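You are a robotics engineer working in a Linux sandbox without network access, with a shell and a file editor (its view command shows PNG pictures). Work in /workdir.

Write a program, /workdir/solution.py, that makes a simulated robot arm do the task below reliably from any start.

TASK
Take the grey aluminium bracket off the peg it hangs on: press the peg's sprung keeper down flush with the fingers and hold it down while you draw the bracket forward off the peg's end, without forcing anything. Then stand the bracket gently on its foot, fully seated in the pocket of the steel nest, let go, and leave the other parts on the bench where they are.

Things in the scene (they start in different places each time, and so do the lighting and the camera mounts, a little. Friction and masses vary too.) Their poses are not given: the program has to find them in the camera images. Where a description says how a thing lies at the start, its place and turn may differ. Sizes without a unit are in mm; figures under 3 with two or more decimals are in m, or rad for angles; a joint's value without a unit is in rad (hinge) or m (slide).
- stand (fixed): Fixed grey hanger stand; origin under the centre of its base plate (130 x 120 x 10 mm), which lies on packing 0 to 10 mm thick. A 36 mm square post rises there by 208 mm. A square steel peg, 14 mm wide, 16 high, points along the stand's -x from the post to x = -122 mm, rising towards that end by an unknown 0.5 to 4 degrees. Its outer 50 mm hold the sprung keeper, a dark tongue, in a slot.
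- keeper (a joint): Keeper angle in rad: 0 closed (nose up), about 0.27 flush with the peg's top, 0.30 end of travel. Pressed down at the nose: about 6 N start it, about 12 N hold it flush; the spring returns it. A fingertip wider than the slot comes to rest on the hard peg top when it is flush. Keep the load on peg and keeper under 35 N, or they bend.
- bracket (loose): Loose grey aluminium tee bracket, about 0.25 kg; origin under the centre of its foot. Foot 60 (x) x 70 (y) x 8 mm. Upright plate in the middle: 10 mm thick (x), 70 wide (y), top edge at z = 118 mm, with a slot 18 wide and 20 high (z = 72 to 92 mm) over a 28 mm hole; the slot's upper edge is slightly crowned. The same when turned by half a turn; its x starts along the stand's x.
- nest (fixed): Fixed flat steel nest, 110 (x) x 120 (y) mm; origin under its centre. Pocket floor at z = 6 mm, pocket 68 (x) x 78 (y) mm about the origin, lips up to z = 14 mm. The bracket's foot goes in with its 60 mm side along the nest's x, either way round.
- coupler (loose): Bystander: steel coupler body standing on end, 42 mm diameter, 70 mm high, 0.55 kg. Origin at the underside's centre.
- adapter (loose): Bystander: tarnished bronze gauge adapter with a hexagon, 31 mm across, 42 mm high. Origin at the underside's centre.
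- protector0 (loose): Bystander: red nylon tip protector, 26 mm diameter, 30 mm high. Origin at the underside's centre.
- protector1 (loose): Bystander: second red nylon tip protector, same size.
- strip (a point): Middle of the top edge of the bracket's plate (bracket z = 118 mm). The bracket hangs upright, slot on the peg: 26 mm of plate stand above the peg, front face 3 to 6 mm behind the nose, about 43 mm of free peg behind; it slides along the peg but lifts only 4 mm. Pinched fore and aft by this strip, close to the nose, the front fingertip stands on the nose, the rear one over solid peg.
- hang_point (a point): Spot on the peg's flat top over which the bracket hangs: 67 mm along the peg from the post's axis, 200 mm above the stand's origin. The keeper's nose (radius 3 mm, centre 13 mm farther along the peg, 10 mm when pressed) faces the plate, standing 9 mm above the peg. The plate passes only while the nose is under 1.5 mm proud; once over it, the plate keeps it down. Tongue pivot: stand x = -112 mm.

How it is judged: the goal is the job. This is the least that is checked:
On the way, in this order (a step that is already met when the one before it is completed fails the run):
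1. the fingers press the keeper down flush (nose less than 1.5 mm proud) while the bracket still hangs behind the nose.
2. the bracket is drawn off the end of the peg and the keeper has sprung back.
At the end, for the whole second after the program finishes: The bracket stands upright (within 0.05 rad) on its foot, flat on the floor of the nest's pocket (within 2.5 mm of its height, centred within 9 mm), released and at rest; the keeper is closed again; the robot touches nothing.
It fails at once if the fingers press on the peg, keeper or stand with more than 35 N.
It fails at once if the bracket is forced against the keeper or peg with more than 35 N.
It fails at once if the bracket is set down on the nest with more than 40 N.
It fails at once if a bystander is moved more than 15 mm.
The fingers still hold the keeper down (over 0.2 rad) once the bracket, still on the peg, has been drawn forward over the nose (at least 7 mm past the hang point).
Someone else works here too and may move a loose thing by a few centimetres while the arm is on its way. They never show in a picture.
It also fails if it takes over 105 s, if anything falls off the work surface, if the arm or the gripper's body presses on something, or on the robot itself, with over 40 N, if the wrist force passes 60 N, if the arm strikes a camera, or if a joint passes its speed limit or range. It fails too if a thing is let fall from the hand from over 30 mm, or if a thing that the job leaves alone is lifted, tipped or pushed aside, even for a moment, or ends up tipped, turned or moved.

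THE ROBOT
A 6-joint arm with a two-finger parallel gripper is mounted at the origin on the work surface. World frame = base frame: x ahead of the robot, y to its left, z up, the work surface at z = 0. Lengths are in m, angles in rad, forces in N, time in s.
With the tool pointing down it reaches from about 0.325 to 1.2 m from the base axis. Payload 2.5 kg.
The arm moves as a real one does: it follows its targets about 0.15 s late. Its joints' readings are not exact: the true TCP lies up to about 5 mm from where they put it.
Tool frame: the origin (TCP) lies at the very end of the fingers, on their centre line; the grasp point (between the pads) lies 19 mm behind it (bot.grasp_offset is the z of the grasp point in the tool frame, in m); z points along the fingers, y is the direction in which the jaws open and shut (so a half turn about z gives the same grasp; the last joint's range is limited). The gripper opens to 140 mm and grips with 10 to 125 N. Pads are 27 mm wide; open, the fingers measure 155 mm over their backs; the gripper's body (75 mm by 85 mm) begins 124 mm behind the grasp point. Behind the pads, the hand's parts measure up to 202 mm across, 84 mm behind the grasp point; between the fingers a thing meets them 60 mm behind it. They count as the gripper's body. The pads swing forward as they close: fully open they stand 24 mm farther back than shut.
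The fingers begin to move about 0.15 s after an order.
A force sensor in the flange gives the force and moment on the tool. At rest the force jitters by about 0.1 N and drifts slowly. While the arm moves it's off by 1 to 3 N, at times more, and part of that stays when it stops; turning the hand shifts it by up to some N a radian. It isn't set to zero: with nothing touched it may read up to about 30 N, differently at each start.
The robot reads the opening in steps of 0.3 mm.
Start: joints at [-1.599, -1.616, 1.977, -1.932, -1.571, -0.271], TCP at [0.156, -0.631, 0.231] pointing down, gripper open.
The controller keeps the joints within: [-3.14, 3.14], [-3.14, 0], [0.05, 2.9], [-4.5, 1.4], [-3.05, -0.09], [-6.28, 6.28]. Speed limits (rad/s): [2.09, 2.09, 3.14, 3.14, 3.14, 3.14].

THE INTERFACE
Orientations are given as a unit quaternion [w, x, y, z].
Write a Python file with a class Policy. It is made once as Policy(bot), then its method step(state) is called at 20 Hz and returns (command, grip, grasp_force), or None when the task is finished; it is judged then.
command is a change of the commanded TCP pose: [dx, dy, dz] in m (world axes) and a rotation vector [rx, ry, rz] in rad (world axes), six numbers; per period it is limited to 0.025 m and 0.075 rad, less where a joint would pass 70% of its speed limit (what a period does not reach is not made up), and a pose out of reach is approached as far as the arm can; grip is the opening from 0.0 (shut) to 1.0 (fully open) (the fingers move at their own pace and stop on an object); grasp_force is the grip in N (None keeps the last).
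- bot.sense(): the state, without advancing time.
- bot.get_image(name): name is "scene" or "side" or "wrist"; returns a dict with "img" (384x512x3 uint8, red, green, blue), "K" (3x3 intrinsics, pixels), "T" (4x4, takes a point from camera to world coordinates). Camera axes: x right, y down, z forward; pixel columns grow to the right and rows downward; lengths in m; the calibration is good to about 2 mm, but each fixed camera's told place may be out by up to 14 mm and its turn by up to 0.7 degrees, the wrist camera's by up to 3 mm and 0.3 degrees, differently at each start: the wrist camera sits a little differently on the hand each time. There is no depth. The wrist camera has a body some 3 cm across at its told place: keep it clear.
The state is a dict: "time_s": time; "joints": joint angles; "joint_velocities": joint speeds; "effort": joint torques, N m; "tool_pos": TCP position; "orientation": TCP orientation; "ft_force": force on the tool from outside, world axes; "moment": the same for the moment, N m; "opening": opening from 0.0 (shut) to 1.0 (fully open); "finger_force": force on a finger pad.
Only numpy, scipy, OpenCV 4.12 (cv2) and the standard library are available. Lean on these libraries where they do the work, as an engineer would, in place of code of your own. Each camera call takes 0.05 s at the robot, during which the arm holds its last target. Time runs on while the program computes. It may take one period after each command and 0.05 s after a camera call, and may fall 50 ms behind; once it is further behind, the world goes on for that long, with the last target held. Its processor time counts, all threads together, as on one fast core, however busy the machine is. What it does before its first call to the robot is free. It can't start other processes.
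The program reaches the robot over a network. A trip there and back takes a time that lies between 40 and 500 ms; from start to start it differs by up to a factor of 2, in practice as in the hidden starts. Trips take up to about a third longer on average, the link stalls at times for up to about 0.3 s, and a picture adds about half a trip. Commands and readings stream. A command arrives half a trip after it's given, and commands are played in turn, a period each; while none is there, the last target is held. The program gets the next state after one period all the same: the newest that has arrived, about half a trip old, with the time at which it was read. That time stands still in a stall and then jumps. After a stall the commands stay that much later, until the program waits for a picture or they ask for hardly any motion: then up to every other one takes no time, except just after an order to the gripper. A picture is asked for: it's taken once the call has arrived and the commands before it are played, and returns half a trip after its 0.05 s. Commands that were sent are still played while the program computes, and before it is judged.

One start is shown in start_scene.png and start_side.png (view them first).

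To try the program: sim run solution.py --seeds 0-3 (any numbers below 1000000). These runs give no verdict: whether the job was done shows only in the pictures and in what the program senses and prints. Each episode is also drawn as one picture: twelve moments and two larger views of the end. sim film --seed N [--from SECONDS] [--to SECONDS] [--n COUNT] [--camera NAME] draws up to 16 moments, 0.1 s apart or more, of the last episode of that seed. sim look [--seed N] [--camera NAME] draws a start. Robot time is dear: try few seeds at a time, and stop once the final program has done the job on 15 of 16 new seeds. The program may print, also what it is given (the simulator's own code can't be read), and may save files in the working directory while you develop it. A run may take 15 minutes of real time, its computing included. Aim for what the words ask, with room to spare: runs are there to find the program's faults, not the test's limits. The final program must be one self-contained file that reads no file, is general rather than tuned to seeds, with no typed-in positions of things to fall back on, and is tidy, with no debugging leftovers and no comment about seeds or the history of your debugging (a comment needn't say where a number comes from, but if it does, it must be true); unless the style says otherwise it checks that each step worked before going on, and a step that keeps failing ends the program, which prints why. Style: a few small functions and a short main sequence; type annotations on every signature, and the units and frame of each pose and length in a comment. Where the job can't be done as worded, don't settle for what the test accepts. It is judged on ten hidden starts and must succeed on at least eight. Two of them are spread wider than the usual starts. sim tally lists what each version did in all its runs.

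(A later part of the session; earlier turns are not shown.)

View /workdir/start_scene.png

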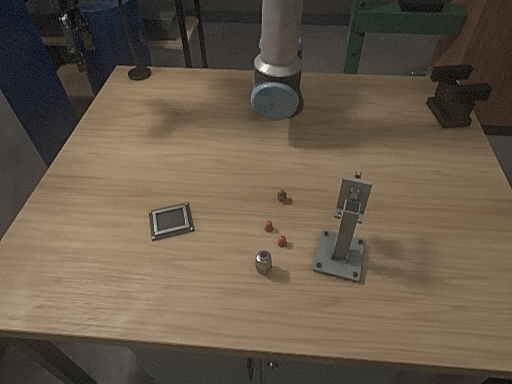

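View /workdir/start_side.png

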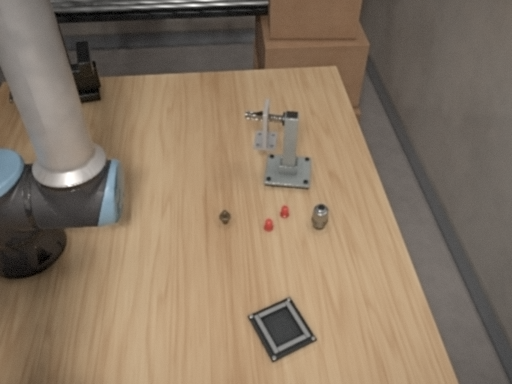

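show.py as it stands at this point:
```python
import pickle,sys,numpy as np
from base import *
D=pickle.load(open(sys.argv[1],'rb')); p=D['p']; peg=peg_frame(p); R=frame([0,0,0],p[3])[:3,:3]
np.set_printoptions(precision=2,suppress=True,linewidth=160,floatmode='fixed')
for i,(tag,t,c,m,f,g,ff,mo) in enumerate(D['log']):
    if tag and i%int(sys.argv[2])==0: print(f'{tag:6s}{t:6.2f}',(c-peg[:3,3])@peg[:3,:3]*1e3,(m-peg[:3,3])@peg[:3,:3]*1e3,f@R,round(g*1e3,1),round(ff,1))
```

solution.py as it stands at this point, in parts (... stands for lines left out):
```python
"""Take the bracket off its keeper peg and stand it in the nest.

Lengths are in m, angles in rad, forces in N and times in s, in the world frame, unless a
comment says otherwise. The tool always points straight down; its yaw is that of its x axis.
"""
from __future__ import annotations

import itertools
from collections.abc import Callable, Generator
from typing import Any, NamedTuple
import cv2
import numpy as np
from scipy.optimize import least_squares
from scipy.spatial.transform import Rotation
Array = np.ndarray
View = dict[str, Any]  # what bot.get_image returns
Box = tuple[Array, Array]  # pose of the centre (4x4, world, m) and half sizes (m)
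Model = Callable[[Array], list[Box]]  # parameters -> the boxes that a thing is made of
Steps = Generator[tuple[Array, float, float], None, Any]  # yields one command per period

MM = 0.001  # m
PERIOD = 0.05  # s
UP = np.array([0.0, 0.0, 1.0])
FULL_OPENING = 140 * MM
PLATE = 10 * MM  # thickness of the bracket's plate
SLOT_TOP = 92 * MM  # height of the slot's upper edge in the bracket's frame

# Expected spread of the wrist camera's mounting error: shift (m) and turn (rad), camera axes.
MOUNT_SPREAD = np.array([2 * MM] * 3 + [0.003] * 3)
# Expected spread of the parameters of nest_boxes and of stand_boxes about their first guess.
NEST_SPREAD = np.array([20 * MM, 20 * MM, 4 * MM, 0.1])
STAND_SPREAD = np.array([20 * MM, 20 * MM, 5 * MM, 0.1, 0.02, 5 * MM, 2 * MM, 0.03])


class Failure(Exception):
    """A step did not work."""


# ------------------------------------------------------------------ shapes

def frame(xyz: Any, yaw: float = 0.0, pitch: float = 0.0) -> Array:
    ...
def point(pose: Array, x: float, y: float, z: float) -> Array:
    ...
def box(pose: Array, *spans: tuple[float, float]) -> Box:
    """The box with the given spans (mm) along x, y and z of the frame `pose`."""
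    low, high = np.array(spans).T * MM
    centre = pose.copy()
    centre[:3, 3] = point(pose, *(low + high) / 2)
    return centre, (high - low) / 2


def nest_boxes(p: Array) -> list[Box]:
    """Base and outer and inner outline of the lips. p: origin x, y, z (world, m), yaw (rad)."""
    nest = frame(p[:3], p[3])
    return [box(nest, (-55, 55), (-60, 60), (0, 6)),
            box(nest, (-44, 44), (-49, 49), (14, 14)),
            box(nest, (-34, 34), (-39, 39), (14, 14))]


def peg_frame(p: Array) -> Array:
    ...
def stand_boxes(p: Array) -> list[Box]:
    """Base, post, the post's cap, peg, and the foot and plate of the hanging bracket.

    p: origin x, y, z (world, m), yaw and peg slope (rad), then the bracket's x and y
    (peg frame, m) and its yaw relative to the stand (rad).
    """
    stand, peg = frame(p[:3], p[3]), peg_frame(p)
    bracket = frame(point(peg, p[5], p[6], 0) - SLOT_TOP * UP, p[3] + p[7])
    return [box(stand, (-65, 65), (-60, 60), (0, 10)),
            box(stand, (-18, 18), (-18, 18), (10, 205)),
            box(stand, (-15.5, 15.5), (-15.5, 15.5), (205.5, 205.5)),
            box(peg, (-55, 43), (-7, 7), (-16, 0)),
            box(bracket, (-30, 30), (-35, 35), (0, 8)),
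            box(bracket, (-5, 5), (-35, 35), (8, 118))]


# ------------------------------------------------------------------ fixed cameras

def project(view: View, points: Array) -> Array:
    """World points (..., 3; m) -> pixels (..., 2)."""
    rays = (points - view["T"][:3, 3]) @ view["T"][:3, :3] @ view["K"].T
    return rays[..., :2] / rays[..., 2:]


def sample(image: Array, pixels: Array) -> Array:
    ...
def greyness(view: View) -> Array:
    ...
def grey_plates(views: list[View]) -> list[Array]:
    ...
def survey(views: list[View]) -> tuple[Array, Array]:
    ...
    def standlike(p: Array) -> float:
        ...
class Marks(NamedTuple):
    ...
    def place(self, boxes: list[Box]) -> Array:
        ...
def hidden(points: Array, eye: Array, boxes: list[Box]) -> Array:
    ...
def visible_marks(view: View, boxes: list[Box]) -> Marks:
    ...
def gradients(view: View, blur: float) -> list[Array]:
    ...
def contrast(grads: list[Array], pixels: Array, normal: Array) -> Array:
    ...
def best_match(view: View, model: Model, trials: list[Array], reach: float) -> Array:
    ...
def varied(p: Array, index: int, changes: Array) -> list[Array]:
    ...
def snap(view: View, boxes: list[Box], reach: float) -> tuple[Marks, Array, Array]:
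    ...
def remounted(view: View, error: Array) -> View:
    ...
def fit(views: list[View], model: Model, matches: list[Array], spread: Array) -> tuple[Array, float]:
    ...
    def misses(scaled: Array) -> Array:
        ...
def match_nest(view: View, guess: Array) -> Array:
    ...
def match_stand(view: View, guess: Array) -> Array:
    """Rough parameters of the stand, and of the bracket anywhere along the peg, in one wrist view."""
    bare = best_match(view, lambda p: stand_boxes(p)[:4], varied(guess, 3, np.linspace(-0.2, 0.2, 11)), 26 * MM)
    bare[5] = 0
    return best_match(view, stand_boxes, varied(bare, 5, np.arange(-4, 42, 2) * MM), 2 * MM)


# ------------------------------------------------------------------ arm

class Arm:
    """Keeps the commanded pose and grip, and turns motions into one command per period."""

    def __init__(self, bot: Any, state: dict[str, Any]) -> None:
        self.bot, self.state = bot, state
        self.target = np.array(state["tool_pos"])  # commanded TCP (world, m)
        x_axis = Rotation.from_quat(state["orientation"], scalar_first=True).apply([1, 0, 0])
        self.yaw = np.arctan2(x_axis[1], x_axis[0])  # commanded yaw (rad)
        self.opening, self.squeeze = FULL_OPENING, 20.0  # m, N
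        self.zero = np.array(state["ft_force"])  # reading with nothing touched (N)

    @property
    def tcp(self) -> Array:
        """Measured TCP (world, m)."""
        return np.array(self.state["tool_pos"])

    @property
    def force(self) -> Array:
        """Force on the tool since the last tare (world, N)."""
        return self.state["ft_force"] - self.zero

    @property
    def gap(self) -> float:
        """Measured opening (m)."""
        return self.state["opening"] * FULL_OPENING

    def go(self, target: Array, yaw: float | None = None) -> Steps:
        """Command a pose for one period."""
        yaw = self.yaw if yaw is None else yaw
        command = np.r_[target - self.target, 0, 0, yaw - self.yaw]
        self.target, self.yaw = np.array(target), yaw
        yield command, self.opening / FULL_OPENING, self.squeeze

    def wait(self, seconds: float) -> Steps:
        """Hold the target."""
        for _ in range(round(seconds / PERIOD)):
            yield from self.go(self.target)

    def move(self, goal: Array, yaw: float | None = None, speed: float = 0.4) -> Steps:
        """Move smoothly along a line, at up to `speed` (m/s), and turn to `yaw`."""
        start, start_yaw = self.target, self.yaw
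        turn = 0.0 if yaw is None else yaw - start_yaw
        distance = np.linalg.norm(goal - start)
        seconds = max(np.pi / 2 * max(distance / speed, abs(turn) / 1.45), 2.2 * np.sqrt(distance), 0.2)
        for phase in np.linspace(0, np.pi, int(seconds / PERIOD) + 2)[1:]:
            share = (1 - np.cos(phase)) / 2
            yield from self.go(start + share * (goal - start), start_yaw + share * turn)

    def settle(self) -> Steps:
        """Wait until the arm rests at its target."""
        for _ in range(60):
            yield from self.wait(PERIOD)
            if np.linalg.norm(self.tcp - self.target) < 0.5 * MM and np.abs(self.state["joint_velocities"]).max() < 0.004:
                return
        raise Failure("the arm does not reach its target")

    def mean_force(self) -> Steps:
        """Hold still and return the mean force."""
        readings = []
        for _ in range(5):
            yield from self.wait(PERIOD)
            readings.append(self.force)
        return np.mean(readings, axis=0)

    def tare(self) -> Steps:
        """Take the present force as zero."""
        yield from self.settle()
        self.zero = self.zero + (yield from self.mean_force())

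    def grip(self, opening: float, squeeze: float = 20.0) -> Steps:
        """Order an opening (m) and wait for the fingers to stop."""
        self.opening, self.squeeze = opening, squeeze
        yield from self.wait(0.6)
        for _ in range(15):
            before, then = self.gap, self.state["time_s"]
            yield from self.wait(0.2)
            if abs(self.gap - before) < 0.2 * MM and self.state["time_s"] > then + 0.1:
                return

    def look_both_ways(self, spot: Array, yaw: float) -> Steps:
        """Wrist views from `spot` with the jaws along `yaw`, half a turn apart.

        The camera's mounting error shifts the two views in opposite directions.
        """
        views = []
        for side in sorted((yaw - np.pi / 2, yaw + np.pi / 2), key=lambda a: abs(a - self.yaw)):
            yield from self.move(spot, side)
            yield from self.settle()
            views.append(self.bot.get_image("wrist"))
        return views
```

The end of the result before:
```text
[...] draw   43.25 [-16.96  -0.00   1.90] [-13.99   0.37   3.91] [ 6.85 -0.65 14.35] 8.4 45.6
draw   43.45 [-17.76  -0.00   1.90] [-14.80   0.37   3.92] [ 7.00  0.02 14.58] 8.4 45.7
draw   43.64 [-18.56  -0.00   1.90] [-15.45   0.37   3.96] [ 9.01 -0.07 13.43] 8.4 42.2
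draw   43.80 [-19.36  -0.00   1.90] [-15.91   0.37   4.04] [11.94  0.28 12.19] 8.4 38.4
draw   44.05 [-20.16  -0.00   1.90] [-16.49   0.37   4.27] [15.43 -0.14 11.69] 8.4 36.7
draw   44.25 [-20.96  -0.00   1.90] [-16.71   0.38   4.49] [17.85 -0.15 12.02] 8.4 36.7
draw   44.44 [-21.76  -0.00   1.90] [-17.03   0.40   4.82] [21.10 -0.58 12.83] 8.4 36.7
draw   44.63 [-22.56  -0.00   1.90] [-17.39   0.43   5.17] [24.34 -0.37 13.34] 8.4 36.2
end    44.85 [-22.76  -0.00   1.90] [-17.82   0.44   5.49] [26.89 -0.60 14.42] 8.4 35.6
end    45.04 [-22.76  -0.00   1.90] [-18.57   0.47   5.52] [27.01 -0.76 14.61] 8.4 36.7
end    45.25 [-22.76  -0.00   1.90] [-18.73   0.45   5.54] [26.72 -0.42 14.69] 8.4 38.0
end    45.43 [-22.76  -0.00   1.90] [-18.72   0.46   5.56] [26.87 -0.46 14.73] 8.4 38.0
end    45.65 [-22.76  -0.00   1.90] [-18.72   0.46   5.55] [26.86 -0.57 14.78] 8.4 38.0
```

```bash
cd /workdir; python3 - <<'E'
s=open('base.py').read()
s=s[:s.index('# ------------------------------------------------------------------ arm')]
s=s.replace('''comment says otherwise. The tool always points straight down; its yaw is that of its x axis.''','''comment says otherwise. The tool points down; its attitude is the yaw of its x axis and a small
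tilt about that axis.''')
s=s.replace('''# Expected spread of the wrist''','''POCKET_FLOOR = 6 * MM  # height in the nest's frame
LEAN = np.radians(3)  # of the tool from the peg's normal, so that the rear fingertip clears the nose

# Expected spread of the wrist''').replace("bracket's frame\n\nPOCKET","bracket's frame\nPOCKET")
s+='''# ------------------------------------------------------------------ arm

def tool_rotation(attitude: Array) -> Rotation:
    """Tool-to-world rotation for an attitude (yaw, tilt; rad)."""
    return Rotation.from_euler("ZX", [attitude[0], np.pi + attitude[1]])


class Arm:
    """Keeps the commanded pose and grip, and turns motions into one command per period."""

    def __init__(self, bot: Any, state: dict[str, Any]) -> None:
        self.bot, self.state = bot, state
        self.fresh = True  # false while the link stalls and the state is an old one
        self.target = self.tcp  # commanded TCP (world, m)
        x_axis = Rotation.from_quat(state["orientation"], scalar_first=True).apply([1, 0, 0])
        self.attitude = np.array([np.arctan2(x_axis[1], x_axis[0]), 0.0])  # commanded yaw, tilt (rad)
        self.opening, self.squeeze = FULL_OPENING, 20.0  # commanded (m, N)
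        self.zero = np.array(state["ft_force"])  # reading with nothing touched (world, N)

    def update(self, state: dict[str, Any]) -> None:
        """Take the newest state."""
        self.fresh, self.state = state["time_s"] > self.state["time_s"], state

    @property
    def tcp(self) -> Array:
        """Measured TCP (world, m)."""
        return np.array(self.state["tool_pos"])

    @property
    def force(self) -> Array:
        """Force on the tool since the last tare (world, N)."""
        return self.state["ft_force"] - self.zero

    @property
    def gap(self) -> float:
        """Measured opening (m)."""
        return self.state["opening"] * FULL_OPENING

    def go(self, target: Array, attitude: Array) -> Steps:
        """Command a pose for one period."""
        turn = tool_rotation(attitude) * tool_rotation(self.attitude).inv()
        command = np.r_[target - self.target, turn.as_rotvec()]
        self.target, self.attitude = target, attitude
        yield command, self.opening / FULL_OPENING, self.squeeze

    def creep(self, velocity: Array) -> Steps:
        """Move for one period (world, m/s), then hold still until there is a new reading."""
        yield from self.go(self.target + velocity * PERIOD, self.attitude)
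        while not self.fresh:
            yield from self.wait(PERIOD)

    def wait(self, seconds: float) -> Steps:
        """Hold the target."""
        for _ in range(round(seconds / PERIOD)):
            yield from self.go(self.target, self.attitude)

    def move(self, goal: Array, attitude: Any = None, speed: float = 0.4) -> Steps:
        """Move smoothly along a line, at up to `speed` (m/s), and turn to `attitude`."""
        start, start_attitude = self.target, self.attitude
        turn = np.zeros(2) if attitude is None else attitude - start_attitude
        distance = np.linalg.norm(goal - start)
        seconds = max(np.pi / 2 * max(distance / speed, abs(turn[0]) / 1.4), 2.2 * np.sqrt(distance), 0.2)
        for phase in np.linspace(0, np.pi, int(seconds / PERIOD) + 2)[1:]:
            share = (1 - np.cos(phase)) / 2
            yield from self.go(start + share * (goal - start), start_attitude + share * turn)

    def settle(self) -> Steps:
        """Wait until the arm rests at its target."""
        for _ in range(60):
            yield from self.wait(PERIOD)
            still = np.abs(self.state["joint_velocities"]).max() < 0.004
            if still and np.linalg.norm(self.tcp - self.target) < 0.5 * MM:
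                return
        raise Failure("the arm does not reach its target")

    def tare(self) -> Steps:
        """Come to rest and take the force there as zero."""
        yield from self.settle()
        readings = []
        for _ in range(5):
            yield from self.creep(np.zeros(3))
            readings.append(self.state["ft_force"])
        self.zero = np.mean(readings, axis=0)

    def lower(self, height: float, speed: float, force: float) -> Steps:
        """Go down at `speed` (m/s) towards a TCP height (m); true if `force` (N) is met first."""
        while self.force[2] < force and self.target[2] > height:
            yield from self.creep(-speed * UP)
        return self.force[2] >= force

    def grip(self, opening: float, squeeze: float = 20.0) -> Steps:
        """Order an opening (m) and a grip force (N), and wait for the fingers to stop."""
        self.opening, self.squeeze = opening, squeeze
        gaps = []
        while len(gaps) < 14 or (np.ptp(gaps[-4:]) > 0.4 * MM and len(gaps) < 60):
            yield from self.creep(np.zeros(3))
            gaps.append(self.gap)

    def check_grasp(self) -> None:
        """Fail unless the fingers are shut on something as thick as the plate."""
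        if abs(self.gap - PLATE) > 3.5 * MM or self.state["finger_force"] < 5:
            raise Failure(f"the plate is not in the grip (opening {self.gap / MM:.1f} mm)")

    def across(self, yaw: float) -> list[float]:
        """The two tool yaws that put the jaws along `yaw`, the nearer one first (rad)."""
        return sorted((yaw - np.pi / 2, yaw + np.pi / 2), key=lambda side: abs(side - self.attitude[0]))

    def look_both_ways(self, spot: Array, yaw: float) -> Steps:
        """Two wrist views from `spot`, half a turn apart, so that the mounting error cancels."""
        views = []
        for side in self.across(yaw):
            yield from self.move(spot, (side, 0))
            yield from self.settle()
            views.append(self.bot.get_image("wrist"))
        return views


# ------------------------------------------------------------------ the job

def measure_nest(arm: Arm, guess: Array) -> Steps:
    """Return the parameters of nest_boxes, measured from just above the nest."""
    spot = guess[:3] + 130 * MM * UP
    yield from arm.move(spot + 150 * MM * UP)
    views = yield from arm.look_both_ways(spot, guess[3])
    yield from arm.move(spot + 150 * MM * UP)
    # The nest is nearly square, so it is tried a quarter turn round as well.
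    guesses = varied(guess, 3, np.array([0, -np.copysign(np.pi / 2, guess[3])]))
    fits = [fit(views, nest_boxes, [match_nest(v, g) for v in views], NEST_SPREAD) for g in guesses]
    nest, agreement = max(fits, key=lambda result: result[1])
    if agreement < 0.7:
        raise Failure(f"the nest is not recognised ({agreement:.0%} of its edges match)")
    return nest


def measure_stand(arm: Arm, guess: Array) -> Steps:
    """Return the parameters of stand_boxes, measured from just above the bracket."""
    spot = point(frame(guess[:3], guess[3]), -55 * MM, 0, 255 * MM)
    arm.opening = FULL_OPENING
    views = yield from arm.look_both_ways(spot, guess[3])
    stand, agreement = fit(views, stand_boxes, [match_stand(v, guess) for v in views], STAND_SPREAD)
    if agreement < 0.55:
        raise Failure(f"the stand and bracket are not recognised ({agreement:.0%} of their edges match)")
    return stand


def bring_to_nose(arm: Arm, stand: Array) -> Steps:
    """Pinch the strip above the nose's height and slide the plate to 3 mm behind the nose."""
    peg, yaw = peg_frame(stand), arm.across(stand[3])[0]
    plate = point(peg, stand[5], stand[6], 0)
    arm.opening = 26 * MM
    yield from arm.move(plate + 40 * MM * UP, (yaw, 0))
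    yield from arm.grip(26 * MM)
    yield from arm.tare()
    if (yield from arm.lower(plate[2] + 18 * MM, 15 * MM, 5)):
        raise Failure("the fingers met something on their way down beside the plate")
    yield from arm.grip(0, 15)
    arm.check_grasp()
    tilt = (stand[4] - LEAN) * np.sin(yaw - stand[3])
    yield from arm.move(point(peg, -2 * MM, 0, 0) + 18 * MM * UP, (yaw, tilt), 15 * MM)
    yield from arm.wait(0.3)
    yield from arm.grip(PLATE + 2 * MM)


def press_keeper(arm: Arm, stand: Array) -> Steps:
    """Slide the fingers down the plate until the front one has pressed the nose flush.

    Returns the TCP's height (m) when the fingertip rests on the peg.
    """
    yield from arm.tare()
    lowest = peg_frame(stand)[2, 3] - 10 * MM
    if not (yield from arm.lower(lowest, 3 * MM, 3)):
        raise Failure("the fingertip did not meet the nose")
    nose = arm.tcp[2]
    trace = []  # measured height (m) and upward force (N)
    while arm.force[2] < 24 and arm.target[2] > lowest:
        height, force = arm.tcp[2], arm.force[2]
        trace.append((height, force))
        # On the spring the force grows slowly with the travel; on the peg it jumps.
        if nose - height > 7 * MM and force > 3 + min(f for z, f in trace if z < height + 0.3 * MM):
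            return height
        yield from arm.creep(-(3 * MM if nose - height < 6.5 * MM else 0.8 * MM) * UP)
    raise Failure(f"the keeper did not go flush ({(nose - arm.tcp[2]) / MM:.1f} mm of travel)")


def draw_off(arm: Arm, stand: Array, flush: float) -> Steps:
    """Grip the plate and draw it off the peg with the fingertips skimming the peg's top.

    The arm yields under load, so its measured place is steered along the peg.
    """
    peg = peg_frame(stand)
    peg[2, 3] += flush - point(peg, (arm.tcp - peg[:3, 3]) @ peg[:3, 0], 0, 0)[2]
    yield from arm.move(arm.target + 0.7 * MM * UP)
    yield from arm.grip(0, 50)
    arm.check_grasp()
    deadline = arm.state["time_s"] + 35
    while True:
        x, y, z = (arm.tcp - peg[:3, 3]) @ peg[:3, :3]
        force = arm.force @ peg[:3, :3]
        load = np.linalg.norm(force)
        if x < -68 * MM:
            break
        if arm.state["time_s"] > deadline:
            raise Failure(f"the bracket sticks on the peg, {-x / MM:.0f} mm past the hang point")
        # Once both fingertips are past the nose, rise into the middle of the slot's play.
        height = np.interp(-x, [22 * MM, 28 * MM], [0.5 * MM, 2.2 * MM])
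        forward = np.interp(-x, [22 * MM, 40 * MM], [2.5 * MM, 8 * MM]) * np.interp(load, [22, 28, 31], [1, 0, -1])
        upward = max(1.2 * (height - z), (force[2] - 22) * 0.15 * MM)
        yield from arm.creep(peg[:3, :3] @ [-forward, -y, upward])
    yield from arm.move(point(peg, -97 * MM, 0, 2 * MM), (arm.attitude[0], 0))
    yield from arm.settle()
    arm.check_grasp()


def set_down(arm: Arm, nest: Array) -> Steps:
    """Carry the bracket over the stand's height to the nest, seat it and let go."""
    seat = nest[:3] + (POCKET_FLOOR + SLOT_TOP) * UP
    clear = 0.34
    yield from arm.move(np.r_[arm.target[:2], clear])
    yield from arm.move(np.r_[seat[:2], clear], (arm.across(nest[3])[0], 0))
    yield from arm.move(seat + 18 * MM * UP)
    yield from arm.tare()
    if not ((yield from arm.lower(seat[2] + 7 * MM, 4 * MM, 3)) or (yield from arm.lower(seat[2] - 8 * MM, 2 * MM, 3))):
        raise Failure("the foot did not meet the nest")
    print('seat',(arm.tcp[2]-seat[2])/MM, arm.tcp[2]/MM-98)
    yield from arm.wait(0.4)
    while arm.force[2] > 6:
        yield from arm.creep(0.6 * MM * UP)
    yield from arm.grip(40 * MM)
    yield from arm.move(arm.target + 60 * MM * UP)
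    yield from arm.settle()


def job(arm: Arm) -> Steps:
    """The main sequence."""
    nest, stand = survey([arm.bot.get_image("scene"), arm.bot.get_image("side")])
    nest = yield from measure_nest(arm, nest)
    stand = yield from measure_stand(arm, stand)
    yield from bring_to_nose(arm, stand)
    flush = yield from press_keeper(arm, stand)
    yield from draw_off(arm, stand, flush)
    yield from set_down(arm, nest)


class Policy:
    """Runs the job, one command per call."""

    def __init__(self, bot: Any) -> None:
        self.arm = Arm(bot, bot.sense())
        self.steps = job(self.arm)

    def step(self, state: dict[str, Any]) -> tuple[Array, float, float] | None:
        """The next command, or None when the job is done or given up."""
        self.arm.update(state)
        try:
            return next(self.steps, None)
        except Failure as failure:
            print(f"Stopped: {failure}")
            return None
'''
open('solution.py','w').write(s)
E
cat > wrap.py <<'E'

import pickle
np.set_printoptions(precision=2,suppress=True,linewidth=200)
_D={'log':[],'fits':[],'imgs':[]}; _tag=['']; _A=[]
def _w(name):
    f=globals()[name]
    def g(arm,*a):
        _tag[0]=name
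        t=arm.state['time_s']; n=len(_D['log'])
        r=yield from f(arm,*a)
        pk=max([np.linalg.norm(l[4]) for l in _D['log'][n:]]+[0])
        print(f"{name} {t:.1f}-{arm.state['time_s']:.1f}s",f'peak {pk:.1f}' if name[0]!='m' else '',end=' ')
        if name=='measure_stand': _D['p']=r
        if name=='press_keeper': _D['flush']=r; print('flush-vision',round((r-peg_frame(_D['p'])[2,3])*1e3,2),end='')
        print()
        return r
    globals()[name]=g
for _n in 'measure_nest measure_stand bring_to_nose press_keeper draw_off set_down'.split(): _w(_n)
_fit=fit
def fit(v,m,s,sp):
    r=_fit(v,m,s,sp); print('  fit',m.__name__,r[0]*1e3,round(r[1],2)); _D['fits'].append((v,m.__name__,s,r)); return r
_P=Policy
class _Bot:
    def __init__(s,b): s.b=b
    def sense(s): return s.b.sense()
    def get_image(s,n):
        v=s.b.get_image(n); _D['imgs'].append((n,v)); return v
class Policy(_P):
    def __init__(s,bot):
        super().__init__(_Bot(bot)); s.id=int(abs(s.arm.zero[2])*1000); print('id',s.id)
    def step(s,st):
        r=super().step(st); a=s.arm
        _D['log'].append((_tag[0],st['time_s'],a.target.copy(),a.tcp,a.force,a.gap,st['finger_force'],st['moment'],st['orientation']))
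        if r is None or (len(_D['log'])%200==0 and _tag[0]=='zzz'): pickle.dump(_D,open(f"data/r_{s.id}.pkl",'wb'))
        return r
E
cat > show.py <<'E'
import pickle,sys,numpy as np
from solution import *
D=pickle.load(open(sys.argv[1],'rb')); p=D['p']; peg=peg_frame(p); R=peg[:3,:3]
peg[2,3]=D.get('flush',peg[2,3])
np.set_printoptions(precision=2,suppress=True,linewidth=160,floatmode='fixed')
for i,(tag,t,c,m,f,g,ff,mo,q) in enumerate(D['log']):
    z=Rotation.from_quat(q,scalar_first=True).apply([0,0,1])@R
    if tag in sys.argv[3:] and i%int(sys.argv[2])==0: print(f'{tag[:5]} {t:6.2f}',(c-peg[:3,3])@R*1e3,(m-peg[:3,3])@R*1e3,f@R,round(g*1e3,1),round(ff,1),round(np.degrees(z[0]),1))
E
cat solution.py wrap.py > dev.py; sim run dev.py --seeds 2;  python3 show.py $(ls -t data/r_*|head -1) 5 press_keeper draw_off
```

```text
seed 2: ran (62.88 s, 1.15 s of it while the program computed)
  peaks (forces smoothed over 0.04 s; joint_speed as a share of its limit): {'wrist_N': 24.66, 'joint_speed': 0.44}
  printed:
    id 13800
      fit nest_boxes [ 609.47 -118.64   -0.04 -362.  ] 0.95
      fit nest_boxes [ 614.19 -120.04    1.66 1204.7 ] 0.72
    measure_nest 0.0-10.2s  
      fit stand_boxes [ 623.05  191.67    7.55 -249.04   34.83   -0.75    0.05    3.35] 0.82
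    measure_stand 10.2-17.0s  
    bring_to_nose 17.0-22.7s peak 2.9 
    press_keeper 22.7-31.2s peak 19.3 flush-vision 3.97
    draw_off 31.2-50.2s peak 24.4 
    seat 4.259121093519252 4.2217476742684
    set_down 50.2-61.5s peak 8.9 
seed 2 drawn, picture: /workdir/pics/film_18_2.png
1 run
press  22.76 [-2.49  0.00 14.02] [-2.50 -0.03 14.03] [ 0.41 -0.88  0.04] 12.1 0.0 3.0
press  23.00 [-2.48  0.00 13.87] [-2.50 -0.03 14.01] [ 0.01 -0.06  0.14] 12.1 0.0 3.0
press  23.26 [-2.46  0.00 13.12] [-2.51 -0.03 13.98] [-0.08  0.03  0.07] 12.1 0.0 3.0
press  23.51 [-2.43  0.00 12.37] [-2.48 -0.01 13.40] [-0.28 -0.02  0.33] 12.1 0.0 3.0
press  23.75 [-2.40  0.00 11.62] [-2.46  0.01 12.68] [-0.11  0.21  0.54] 12.1 0.0 3.0
press  24.01 [-2.38  0.00 10.87] [-2.41 -0.02 11.90] [-0.31  0.37  0.40] 12.1 0.0 3.0
press  24.24 [-2.35  0.00 10.12] [-2.39 -0.02 11.20] [-0.15  0.57  0.67] 12.1 0.0 3.0
press  24.50 [-2.33  0.00  9.37] [-2.37 -0.01 10.45] [-0.09  0.19  0.52] 12.1 0.0 3.0
press  24.76 [-2.30  0.00  8.63] [-2.35 -0.00  9.59] [-0.34  0.21  0.49] 12.1 0.0 3.0
press  25.01 [-2.27  0.00  7.88] [-2.17  0.03  9.14] [-2.31 -0.56  6.10] 12.1 2.7 3.0
press  25.25 [-2.25  0.00  7.28] [-2.01  0.06  8.63] [-1.50 -0.74  6.11] 12.1 3.1 3.0
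press  25.50 [-2.23  0.00  6.53] [-1.86  0.05  8.14] [-1.17 -0.92  7.14] 12.1 3.4 3.1
press  25.75 [-2.20  0.00  5.78] [-1.70  0.07  7.54] [-0.13 -1.13  8.07] 12.1 3.8 3.1
press  26.00 [-2.18  0.00  5.03] [-1.50  0.07  6.96] [ 1.16 -1.00  8.87] 12.1 4.2 3.1
press  26.26 [-2.15  0.00  4.28] [-1.32  0.09  6.34] [ 2.04 -1.42  9.51] 12.1 4.5 3.1
press  26.37 [-2.13  0.00  3.83] [-1.25  0.10  6.09] [ 1.80 -1.63  9.98] 12.1 4.9 3.1
press  26.76 [-2.11  0.00  3.08] [-1.05  0.12  5.33] [ 2.88 -2.13 11.11] 12.1 5.4 3.2
press  27.01 [-2.08  0.00  2.33] [-0.93  0.12  4.87] [ 3.17 -1.99 11.73] 12.1 5.6 3.2
press  27.26 [-2.06  0.00  1.58] [-0.76  0.12  4.27] [ 3.92 -1.95 12.44] 12.1 5.9 3.2
press  27.51 [-2.03  0.00  0.83] [-0.59  0.14  3.62] [ 4.64 -2.18 12.95] 12.1 6.1 3.2
press  27.76 [-2.00  0.00  0.08] [-0.45  0.15  3.02] [ 5.64 -1.94 13.71] 12.1 6.4 3.2
press  28.01 [-1.99  0.00 -0.23] [-0.33  0.15  2.33] [ 6.63 -1.97 14.07] 12.1 6.6 3.2
press  28.26 [-1.99  0.00 -0.43] [-0.20  0.16  1.81] [ 7.12 -2.03 14.39] 12.1 6.7 3.2
press  28.50 [-1.98  0.00 -0.59] [-0.16  0.16  1.62] [ 7.47 -1.97 14.35] 12.1 6.7 3.2
press  28.76 [-1.97  0.00 -0.79] [-0.12  0.17  1.48] [ 7.74 -1.90 14.38] 12.1 6.7 3.3
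press  29.00 [-1.97  0.00 -0.99] [-0.10  0.15  1.32] [ 7.99 -2.20 14.45] 12.1 6.7 3.3
press  29.26 [-1.96  0.00 -1.19] [-0.07  0.17  1.12] [ 7.84 -2.20 14.89] 12.1 6.9 3.3
press  29.51 [-1.95  0.00 -1.39] [-0.03  0.18  0.97] [ 7.83 -2.35 15.04] 12.1 7.0 3.3
press  29.75 [-1.94  0.00 -1.59] [0.01 0.18 0.82] [ 8.20 -2.37 14.82] 12.1 6.9 3.3
press  30.01 [-1.94  0.00 -1.79] [0.04 0.17 0.60] [ 8.30 -2.29 14.84] 12.1 6.9 3.3
press  30.25 [-1.93  0.00 -1.99] [0.07 0.19 0.45] [ 8.45 -2.25 14.97] 12.1 6.9 3.3
press  30.50 [-1.92  0.00 -2.19] [0.11 0.18 0.27] [ 8.75 -2.47 14.98] 12.1 7.0 3.3
press  30.63 [-1.92  0.00 -2.31] [0.13 0.17 0.16] [ 8.24 -2.53 15.29] 12.1 7.2 3.3
press  31.00 [-1.92  0.00 -2.43] [0.13 0.18 0.02] [ 8.10 -2.68 16.67] 12.1 7.8 3.3
draw_  31.25 [-1.92  0.00 -2.31] [ 0.19  0.22 -0.02] [ 7.33 -3.09 18.27] 12.1 8.6 3.3
draw_  31.51 [-1.94  0.00 -1.85] [ 0.21  0.19 -0.03] [ 7.20 -2.96 18.23] 12.1 8.6 3.3
draw_  31.76 [-1.94  0.00 -1.85] [0.05 0.18 0.24] [ 1.75 -2.80 21.01] 9.7 16.0 3.3
draw_  32.00 [-1.94  0.00 -1.85] [-0.12  0.20  0.35] [ 3.43 -2.87 19.10] 7.9 59.6 3.3
draw_  32.24 [-2.31 -0.03 -1.82] [-0.14  0.22  0.35] [ 3.56 -2.80 18.92] 7.9 59.6 3.3
draw_  32.48 [-2.94 -0.08 -1.78] [-0.19  0.20  0.39] [ 5.54 -2.27 17.53] 7.9 59.7 3.3
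draw_  32.76 [-3.44 -0.11 -1.77] [-0.53  0.14  0.46] [11.08 -1.57 13.72] 7.9 63.3 3.3
draw_  33.01 [-4.06 -0.14 -1.78] [-0.82  0.12  0.61] [14.98 -1.33 12.51] 7.9 65.7 3.3
draw_  33.25 [-4.69 -0.17 -1.86] [-1.07  0.11  0.89] [16.91 -1.58 13.35] 7.9 66.4 3.4
draw_  33.50 [-5.31 -0.20 -1.91] [-1.98  0.13  0.62] [14.16 -0.16 12.61] 7.9 65.4 3.3
draw_  33.75 [-5.94 -0.23 -1.93] [-2.61  0.13  0.52] [14.56  0.08 12.47] 7.9 65.5 3.3
draw_  34.01 [-6.56 -0.26 -1.97] [-2.98  0.13  0.74] [17.22  0.13 13.06] 7.9 67.8 3.4
draw_  34.26 [-7.06 -0.29 -2.08] [-3.30  0.12  0.97] [19.87  0.17 13.70] 7.9 69.9 3.4
draw_  34.47 [-7.59 -0.32 -2.17] [-4.28  0.10  0.52] [15.31  0.73 13.23] 7.9 65.8 3.3
draw_  34.76 [-8.09 -0.34 -2.16] [-4.63  0.08  0.52] [16.83  0.84 12.73] 7.9 67.2 3.4
draw_  35.01 [-8.72 -0.35 -2.17] [-5.15  0.06  0.54] [16.70  0.67 12.61] 7.9 67.2 3.4
draw_  35.25 [-9.34 -0.37 -2.17] [-5.86  0.05  0.46] [15.01  0.65 13.72] 7.9 65.5 3.3
draw_  35.51 [-9.97 -0.38 -2.13] [-6.91  0.05  0.33] [ 8.27  0.07 17.35] 7.9 58.3 3.3
draw_  35.73 [-10.59  -0.40  -2.08] [-7.57  0.08  0.31] [ 7.32  0.18 17.67] 7.9 55.5 3.3
draw_  36.01 [-11.22  -0.41  -2.03] [-8.24  0.05  0.34] [ 9.49  0.85 16.22] 7.9 51.6 3.3
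draw_  36.26 [-11.84  -0.42  -1.99] [-8.80  0.01  0.37] [ 9.82  0.68 15.40] 7.9 50.7 3.3
draw_  36.50 [-12.47  -0.42  -1.96] [-9.49  0.01  0.38] [ 7.96  0.36 16.28] 7.9 51.1 3.3
draw_  36.75 [-13.09  -0.42  -1.91] [-10.26   0.03   0.35] [ 5.80  0.16 17.70] 7.9 51.6 3.3
draw_  37.00 [-13.72  -0.43  -1.87] [-10.97   0.02   0.35] [ 5.30  0.60 17.74] 7.9 51.8 3.3
draw_  37.25 [-14.34  -0.43  -1.83] [-11.71   0.03   0.35] [ 3.61  0.53 18.51] 7.9 52.3 3.3
draw_  37.51 [-14.97  -0.44  -1.79] [-12.41   0.02   0.37] [ 2.66  0.43 18.93] 7.9 52.5 3.2
draw_  37.59 [-15.22  -0.44  -1.77] [-12.65   0.04   0.36] [ 2.82  0.56 18.98] 7.9 52.5 3.2
draw_  38.01 [-15.84  -0.45  -1.74] [-13.39   0.01   0.39] [ 2.97  0.50 18.87] 7.9 52.2 3.2
draw_  38.24 [-16.47  -0.45  -1.71] [-13.86  -0.00   0.42] [ 2.81  0.36 18.33] 7.9 52.0 3.2
draw_  38.48 [-17.09  -0.45  -1.68] [-14.58   0.01   0.43] [ 2.75  0.34 17.86] 7.9 51.9 3.2
draw_  38.75 [-17.72  -0.45  -1.66] [-15.25  -0.01   0.43] [ 2.84  0.54 17.91] 7.9 51.8 3.2
draw_  39.01 [-18.34  -0.45  -1.64] [-15.91   0.00   0.44] [ 2.28  0.82 18.34] 7.9 51.7 3.2
draw_  39.26 [-18.97  -0.45  -1.63] [-16.48  -0.01   0.48] [ 3.74  0.71 16.94] 7.9 50.9 3.2
draw_  39.51 [-19.59  -0.44  -1.63] [-16.98  -0.02   0.50] [ 6.65  0.40 15.29] 7.9 49.8 3.3
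draw_  39.75 [-20.22  -0.44  -1.64] [-17.44  -0.03   0.58] [ 7.53  0.48 15.01] 7.9 49.8 3.3
draw_  39.98 [-20.84  -0.42  -1.66] [-17.94  -0.05   0.58] [ 9.46  0.39 13.86] 7.9 49.3 3.3
draw_  40.25 [-21.47  -0.41  -1.70] [-18.47  -0.05   0.62] [10.97  0.27 13.56] 7.9 49.4 3.3
draw_  40.50 [-22.09  -0.40  -1.75] [-18.95  -0.05   0.65] [11.92  0.40 12.88] 7.9 49.0 3.3
draw_  40.75 [-22.72  -0.39  -1.80] [-19.45  -0.04   0.69] [13.87  0.32 12.45] 7.9 48.6 3.3
draw_  41.01 [-23.34  -0.39  -1.85] [-20.05  -0.03   0.67] [13.52  0.41 12.92] 7.9 49.1 3.3
draw_  41.25 [-23.97  -0.38  -1.90] [-20.62  -0.01   0.66] [13.64  0.20 13.23] 7.9 49.1 3.3
draw_  41.51 [-24.59  -0.38  -1.94] [-21.24  -0.00   0.63] [13.89  0.24 13.42] 7.9 49.1 3.3
draw_  41.76 [-25.22  -0.38  -1.98] [-21.85   0.00   0.61] [13.67  0.24 13.82] 7.9 49.1 3.3
draw_  42.00 [-25.86  -0.38  -2.00] [-22.41   0.02   0.61] [13.48  0.23 14.03] 7.9 49.1 3.3
draw_  42.25 [-26.54  -0.38  -1.97] [-22.97   0.02   0.65] [14.10  0.15 14.23] 7.9 48.4 3.4
draw_  42.51 [-27.27  -0.39  -1.89] [-23.79   0.04   0.63] [11.70  0.14 15.59] 7.9 50.0 3.3
draw_  42.76 [-28.08  -0.40  -1.70] [-24.83   0.05   0.55] [ 7.65 -0.03 17.42] 7.9 51.3 3.3
draw_  42.99 [-28.95  -0.41  -1.45] [-25.52   0.04   0.65] [ 9.92  0.29 15.06] 7.9 50.6 3.3
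draw_  43.26 [-29.89  -0.42  -1.16] [-26.55   0.02   0.72] [ 9.65  0.61 13.49] 7.9 50.5 3.3
draw_  43.51 [-30.91  -0.41  -0.81] [-27.60  -0.02   0.84] [ 9.37  0.84 12.61] 7.9 50.4 3.3
draw_  43.75 [-32.01  -0.40  -0.43] [-28.66  -0.05   1.04] [ 8.92  0.87 11.97] 7.9 50.5 3.3
draw_  43.98 [-32.71  -0.39  -0.24] [-29.68  -0.06   1.33] [ 8.44  0.59 11.57] 7.9 50.6 3.2
draw_  44.26 [-33.96  -0.37  -0.00] [-30.39  -0.07   1.48] [ 8.24  0.55 11.25] 7.9 50.6 3.2
draw_  44.51 [-35.26  -0.35   0.18] [-31.36  -0.06   1.69] [ 7.81  0.20 11.50] 7.9 50.8 3.2
draw_  44.75 [-36.66  -0.34   0.30] [-32.62  -0.05   1.85] [ 7.27  0.52 11.39] 7.9 50.9 3.2
draw_  44.98 [-38.16  -0.33   0.38] [-33.90  -0.05   1.96] [ 6.95  0.03 11.10] 7.9 51.1 3.2
draw_  45.25 [-39.76  -0.32   0.43] [-35.45  -0.04   2.05] [ 6.07  0.46 11.27] 7.9 51.3 3.2
draw_  45.49 [-41.49  -0.31   0.47] [-36.99  -0.02   2.08] [ 5.92  0.41 10.78] 7.9 51.5 3.2
draw_  45.76 [-42.99  -0.31   0.52] [-39.02  -0.04   1.84] [4.55 0.84 7.81] 7.9 51.1 3.2
draw_  46.00 [-44.98  -0.27   0.76] [-41.41  -0.18   1.13] [2.33 0.45 3.71] 7.9 50.1 3.1
draw_  46.26 [-46.98  -0.22   1.10] [-43.59  -0.22   1.07] [1.58 0.14 2.97] 7.9 49.8 3.1
draw_  46.51 [-48.98  -0.16   1.42] [-45.73  -0.21   1.19] [0.91 0.61 1.17] 7.9 49.6 3.0
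draw_  46.75 [-50.98  -0.11   1.70] [-47.83  -0.22   1.32] [ 0.34  0.41 -0.62] 7.9 49.5 3.0
draw_  47.00 [-52.98  -0.06   1.95] [-49.99  -0.20   1.42] [ 0.88  0.07 -2.08] 7.9 49.3 3.0
draw_  47.26 [-54.98  -0.01   2.16] [-52.17  -0.18   1.56] [-0.08  0.23 -3.34] 7.9 49.3 3.0
draw_  47.50 [-56.98   0.03   2.32] [-54.12  -0.13   1.74] [-0.10  0.31 -2.89] 7.9 49.3 3.0
draw_  47.75 [-58.98   0.06   2.42] [-56.10  -0.08   1.97] [-0.12 -0.01 -3.10] 7.9 49.3 3.0
draw_  47.98 [-60.98   0.08   2.47] [-57.97  -0.08   2.07] [ 0.31  0.55 -3.31] 7.9 49.3 3.0
draw_  48.25 [-62.98   0.09   2.49] [-60.12  -0.03   2.14] [ 0.25  0.28 -3.48] 7.9 49.3 3.0
draw_  48.51 [-64.98   0.09   2.50] [-62.20  -0.02   2.17] [ 0.30  0.27 -2.83] 7.9 49.3 3.0
draw_  48.74 [-66.98   0.10   2.50] [-64.04  -0.02   2.21] [-0.04  0.57 -3.62] 7.9 49.3 3.0
draw_  49.00 [-68.98   0.10   2.50] [-66.11  -0.01   2.21] [-0.23  0.87 -3.12] 7.9 49.3 3.0
draw_  49.25 [-71.58   0.10   2.48] [-68.11  -0.01   2.19] [-0.01  0.50 -3.31] 7.9 49.3 3.0
draw_  49.49 [-93.13   0.01   2.07] [-70.07   0.01   2.20] [ 0.40  0.22 -3.74] 7.9 49.3 3.0
draw_  49.75 [-97.00  -0.00   2.00] [-81.33  -0.02   2.00] [ 0.34  0.69 -2.75] 7.9 49.2 2.6
draw_  50.00 [-97.00  -0.00   2.00] [-96.05  -0.07   1.76] [-0.03  0.19 -3.00] 7.9 49.2 2.0
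```

View /workdir/pics/film_18_2.png

```bash
cd /workdir; sim film --seed 2 --from 22 --to 50 --n 12 --camera wrist
```

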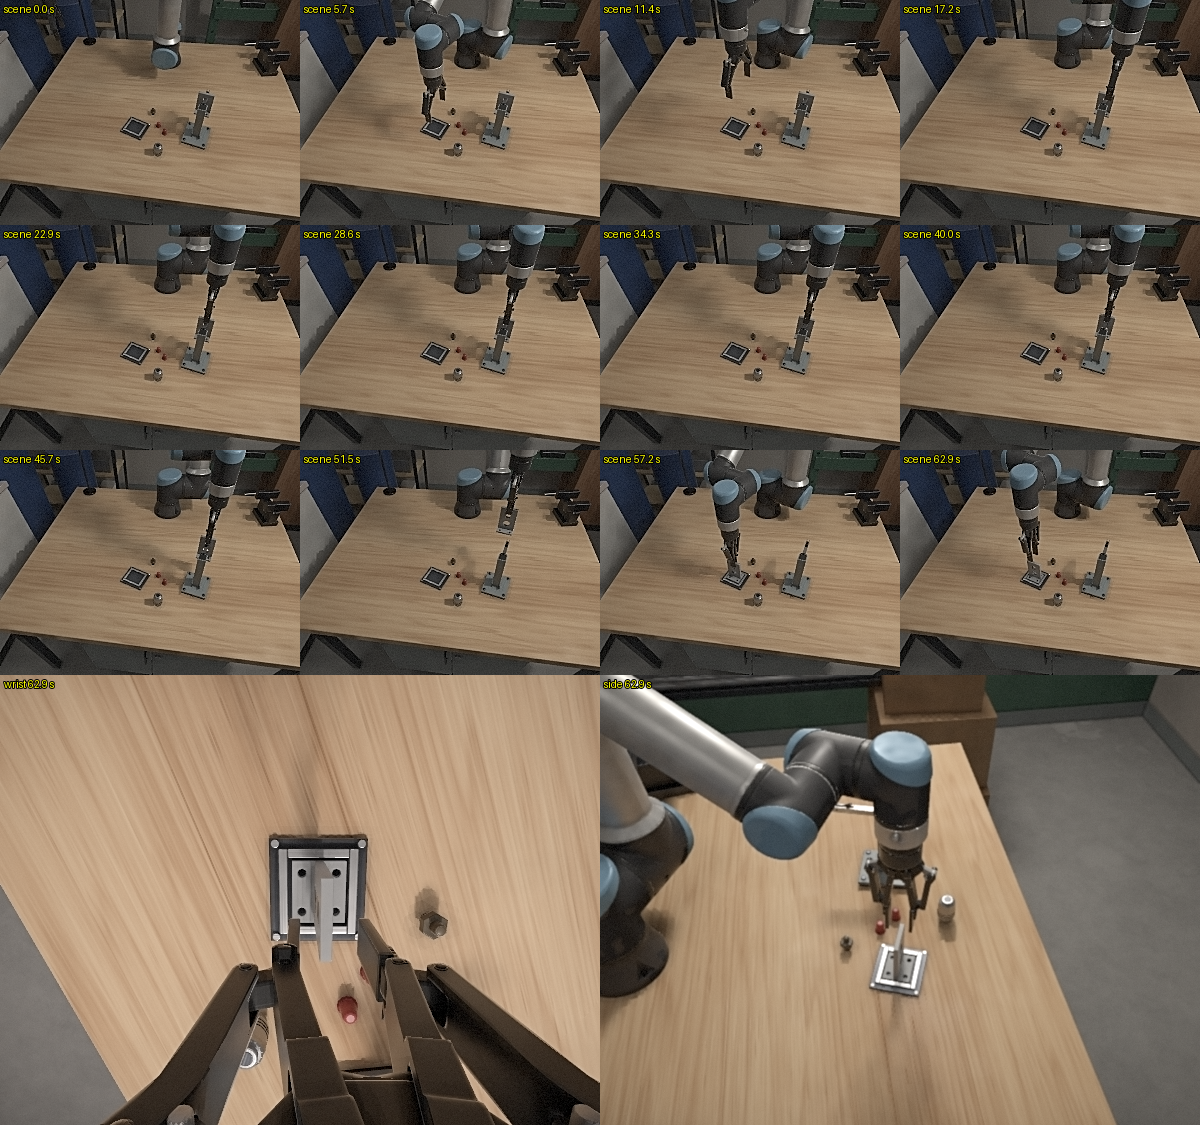

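```text
picture: /workdir/pics/part_0_2.png
```

View /workdir/pics/part_0_2.png

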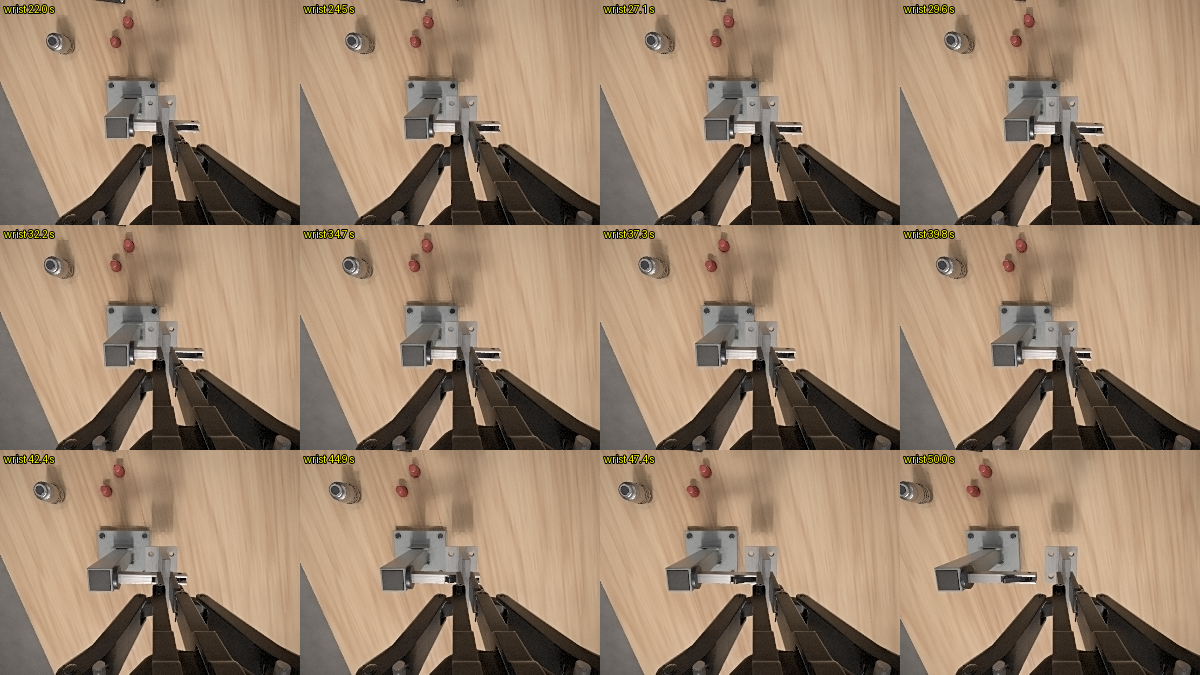

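```bash
cd /workdir; python3 - <<'E'
s=open('solution.py').read()
s=s.replace('''

# ------------------------------------------------------------------ fixed cameras''','''

def seated_boxes(p: Array) -> list[Box]:
    """The nest with the bracket upright in it.

    p: as for nest_boxes, then the bracket's x and y (nest frame, m) and its yaw in the nest (rad).
    """
    return nest_boxes(p) + bracket_boxes(frame(p[:3], p[3]) @ frame([p[4], p[5], POCKET_FLOOR], p[6]))


# ------------------------------------------------------------------ fixed cameras''')
s=s.replace('''            box(peg, (-55, 43), (-7, 7), (-16, 0)),
            box(bracket, (-30, 30), (-35, 35), (0, 8)),
            box(bracket, (-5, 5), (-35, 35), (8, 118))]''','''            box(peg, (-55, 43), (-7, 7), (-16, 0)),
            *bracket_boxes(bracket)]''')
s=s.replace('''def nest_boxes(''','''def bracket_boxes(pose: Array) -> list[Box]:
    """Foot and plate of the bracket whose origin has the given world pose."""
    return [box(pose, (-30, 30), (-35, 35), (0, 8)), box(pose, (-5, 5), (-35, 35), (8, 118))]


def nest_boxes(''')
s=s.replace('''# Expected spread of the parameters of nest_boxes and of stand_boxes about their first guess.''','''# Expected spread of the parameters of nest_boxes, stand_boxes and seated_boxes about their guess.''')
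s=s.replace('''2 * MM, 0.03])
''','''2 * MM, 0.03])
SEATED_SPREAD = np.r_[NEST_SPREAD, 3 * MM, 3 * MM, 0.03]
''')
s=s.replace("agreement < 0.7:","agreement < 0.75:")
s=s.replace("plate + 40 * MM * UP","plate + 38 * MM * UP").replace("plate[2] + 18 * MM, 15 * MM, 5","plate[2] + 18 * MM, 6 * MM, 4")
a=s.index("def set_down"); b=s.index("class Policy")
s=s[:a]+'''def unlock(arm: Arm, stand: Array) -> Steps:
    """Find the bracket and press the keeper flush; look again and retry while there is time.

    Returns the parameters of stand_boxes and the TCP's height (m) with the keeper flush.
    """
    while True:
        try:
            stand = yield from measure_stand(arm, stand)
            yield from bring_to_nose(arm, stand)
            return stand, (yield from press_keeper(arm, stand))
        except Failure as failure:
            yield from arm.move(arm.target + 3 * MM * UP)
            yield from arm.grip(26 * MM)
            yield from arm.move(np.r_[arm.target[:2], stand[2] + STAND_LOOK])
            if arm.state["time_s"] > 42:
                raise
            print(f"Trying again: {failure}")


def set_down(arm: Arm, nest: Array, height_error: float) -> Steps:
    """Carry the bracket to the nest, seat it and let go.

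    height_error (m): how much higher than the camera put it the fingers felt the peg.
    """
    seat = frame(nest[:3] + (POCKET_FLOOR + SLOT_TOP + height_error) * UP, nest[3])  # of the TCP
    floor, carry = seat[2, 3], arm.target[2] + 130 * MM  # TCP heights: foot seated, foot above the stand
    yield from arm.move(np.r_[arm.target[:2], carry])
    yield from arm.move(np.r_[seat[:2, 3], carry], (arm.across(nest[3])[0], 0))
    for x, y in np.array([(0, 0), (4, 0), (-4, 0), (0, 4), (0, -4)]) * MM:
        yield from arm.move(point(seat, x, y, 15 * MM))
        yield from arm.tare()
        if not (yield from arm.lower(floor - 7 * MM, 2.5 * MM, 3)):
            raise Failure("the foot did not meet the nest")
        if arm.tcp[2] < floor + 4.5 * MM:
            break
        print("Trying again: the foot stands on a lip")
        yield from arm.move(np.r_[arm.target[:2], floor + 15 * MM])
    else:
        raise Failure("the foot does not go into the pocket")
    print('seat',(arm.tcp[2]-floor)/MM, arm.tcp[2]/MM-98)
    yield from arm.wait(0.4)
    while arm.force[2] > 6:
        yield from arm.creep(0.6 * MM * UP)
    yield from arm.grip(40 * MM)
    yield from arm.move(arm.target + 50 * MM * UP)


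def check_seated(arm: Arm, nest: Array) -> Steps:
    """Fail unless the wrist camera shows the bracket standing in the pocket."""
    yield from arm.grip(FULL_OPENING)
    view = arm.bot.get_image("wrist")
    match = best_match(view, seated_boxes, [np.r_[nest, 0, 0, 0]], 6 * MM)
    p, agreement = fit([view], seated_boxes, [match], SEATED_SPREAD)
    if agreement < 0.6 or np.abs(p[4:6]).max() > 5 * MM:
        raise Failure("the bracket is not seen standing in the pocket")


def job(arm: Arm) -> Steps:
    """The main sequence."""
    nest, stand = survey([arm.bot.get_image("scene"), arm.bot.get_image("side")])
    nest = yield from measure_nest(arm, nest)
    stand, flush = yield from unlock(arm, stand)
    yield from draw_off(arm, stand, flush)
    yield from set_down(arm, nest, flush - peg_frame(stand)[2, 3])
    yield from check_seated(arm, nest)
    print("Done: the bracket stands in the nest.")


'''+s[b:]
s=s.replace("-55 * MM, 0, 255 * MM)","-55 * MM, 0, STAND_LOOK)")
s=s.replace("LEAN =","STAND_LOOK = 255 * MM  # height of the TCP in the stand's frame for the wrist views\nLEAN =")
open('solution.py','w').write(s)
E
cat solution.py wrap.py > dev.py; sim run dev.py --seeds 3-6
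```

```text
seed 3: ran (71.33 s, 1.0 s of it while the program computed)
  peaks (forces smoothed over 0.04 s; joint_speed as a share of its limit): {'wrist_N': 28.97, 'joint_speed': 0.44}
  printed:
    id 596
      fit nest_boxes [ 682.6    80.59    1.   -275.66] 0.97
      fit nest_boxes [ 676.69   77.39    0.54 1292.51] 0.74
    measure_nest 0.0-11.0s  
      fit stand_boxes [ 640.45 -225.91    8.18   43.95   19.77   -1.59    0.01    4.88] 0.79
    measure_stand 11.0-17.9s  
    bring_to_nose 17.9-25.3s peak 1.8 
    press_keeper 25.3-33.9s peak 23.1 flush-vision 3.0
    Stopped: the bracket sticks on the peg, 1 mm past the hang point
seed 4: ran (66.83 s, 1.06 s of it while the program computed)
  peaks (forces smoothed over 0.04 s; joint_speed as a share of its limit): {'wrist_N': 26.6, 'joint_speed': 0.44}
  printed:
    id 3417
      fit nest_boxes [ 611.6  -261.23   -0.85 -261.37] 0.95
      fit nest_boxes [ 606.79 -260.02    1.33 1308.68] 0.74
    measure_nest 0.0-9.6s  
      fit stand_boxes [ 683.37  102.06    6.84 -254.12   33.84    0.02   -0.07    2.88] 0.78
    measure_stand 9.6-16.5s  
    bring_to_nose 16.5-23.7s peak 3.8 
    press_keeper 23.7-31.4s peak 18.2 flush-vision 6.21
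    draw_off 31.4-50.9s peak 26.5 
    seat -1.141073697678907 4.220942063913469
    set_down 50.9-64.3s peak 10.6 
      fit seated_boxes [ 609.6  -260.9    -1.72 -262.5    -1.     -0.03   -3.18] 0.92
    Done: the bracket stands in the nest.
seed 5: ran (70.17 s, 1.17 s of it while the program computed)
  peaks (forces smoothed over 0.04 s; joint_speed as a share of its limit): {'wrist_N': 29.65, 'joint_speed': 0.44}
  printed:
    id 2224
      fit nest_boxes [ 713.36   99.46   -0.06 -366.32] 0.98
      fit nest_boxes [ 708.64  101.27    3.22 1206.72] 0.76
    measure_nest 0.0-11.7s  
      fit stand_boxes [ 679.69 -225.73    4.4  -136.41   63.46   -0.83    0.08   -0.04] 0.77
    measure_stand 11.7-18.7s  
    bring_to_nose 18.7-26.2s peak 2.0 
    press_keeper 26.2-34.3s peak 20.0 flush-vision 3.99
    draw_off 34.3-54.4s peak 29.7 
    seat 0.004902581368398939 3.9316955357122936
    set_down 54.4-67.5s peak 12.1 
      fit seated_boxes [ 710.41   98.75   -0.68 -365.53   -0.24    0.29   -4.88] 0.89
    Done: the bracket stands in the nest.
seed 6: ran (68.53 s, 1.11 s of it while the program computed)
  peaks (forces smoothed over 0.04 s; joint_speed as a share of its limit): {'wrist_N': 24.32, 'joint_speed': 0.44}
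  printed:
    id 1412
      fit nest_boxes [ 652.18 -151.12    2.7  -137.42] 0.98
      fit nest_boxes [ 652.74 -146.43    2.56 1433.49] 0.71
    measure_nest 0.0-10.3s  
      fit stand_boxes [627.57 111.48   5.23 -77.61   5.99  -2.67   0.1   -5.43] 0.81
    measure_stand 10.3-17.2s  
    bring_to_nose 17.2-24.9s peak 2.7 
    press_keeper 24.9-34.0s peak 19.6 flush-vision 1.82
    draw_off 34.0-53.3s peak 24.2 
    seat -0.27292486876367983 4.250469573698425
    set_down 53.3-66.0s peak 10.7 
      fit seated_boxes [ 648.73 -150.67    3.55 -138.89   -0.69    0.21    1.36] 0.93
    Done: the bracket stands in the nest.
seed 3 drawn, picture: /workdir/pics/film_22_3.png
seed 4 drawn, picture: /workdir/pics/film_22_4.png
seed 5 drawn, picture: /workdir/pics/film_22_5.png
seed 6 drawn, picture: /workdir/pics/film_22_6.png
4 run
```

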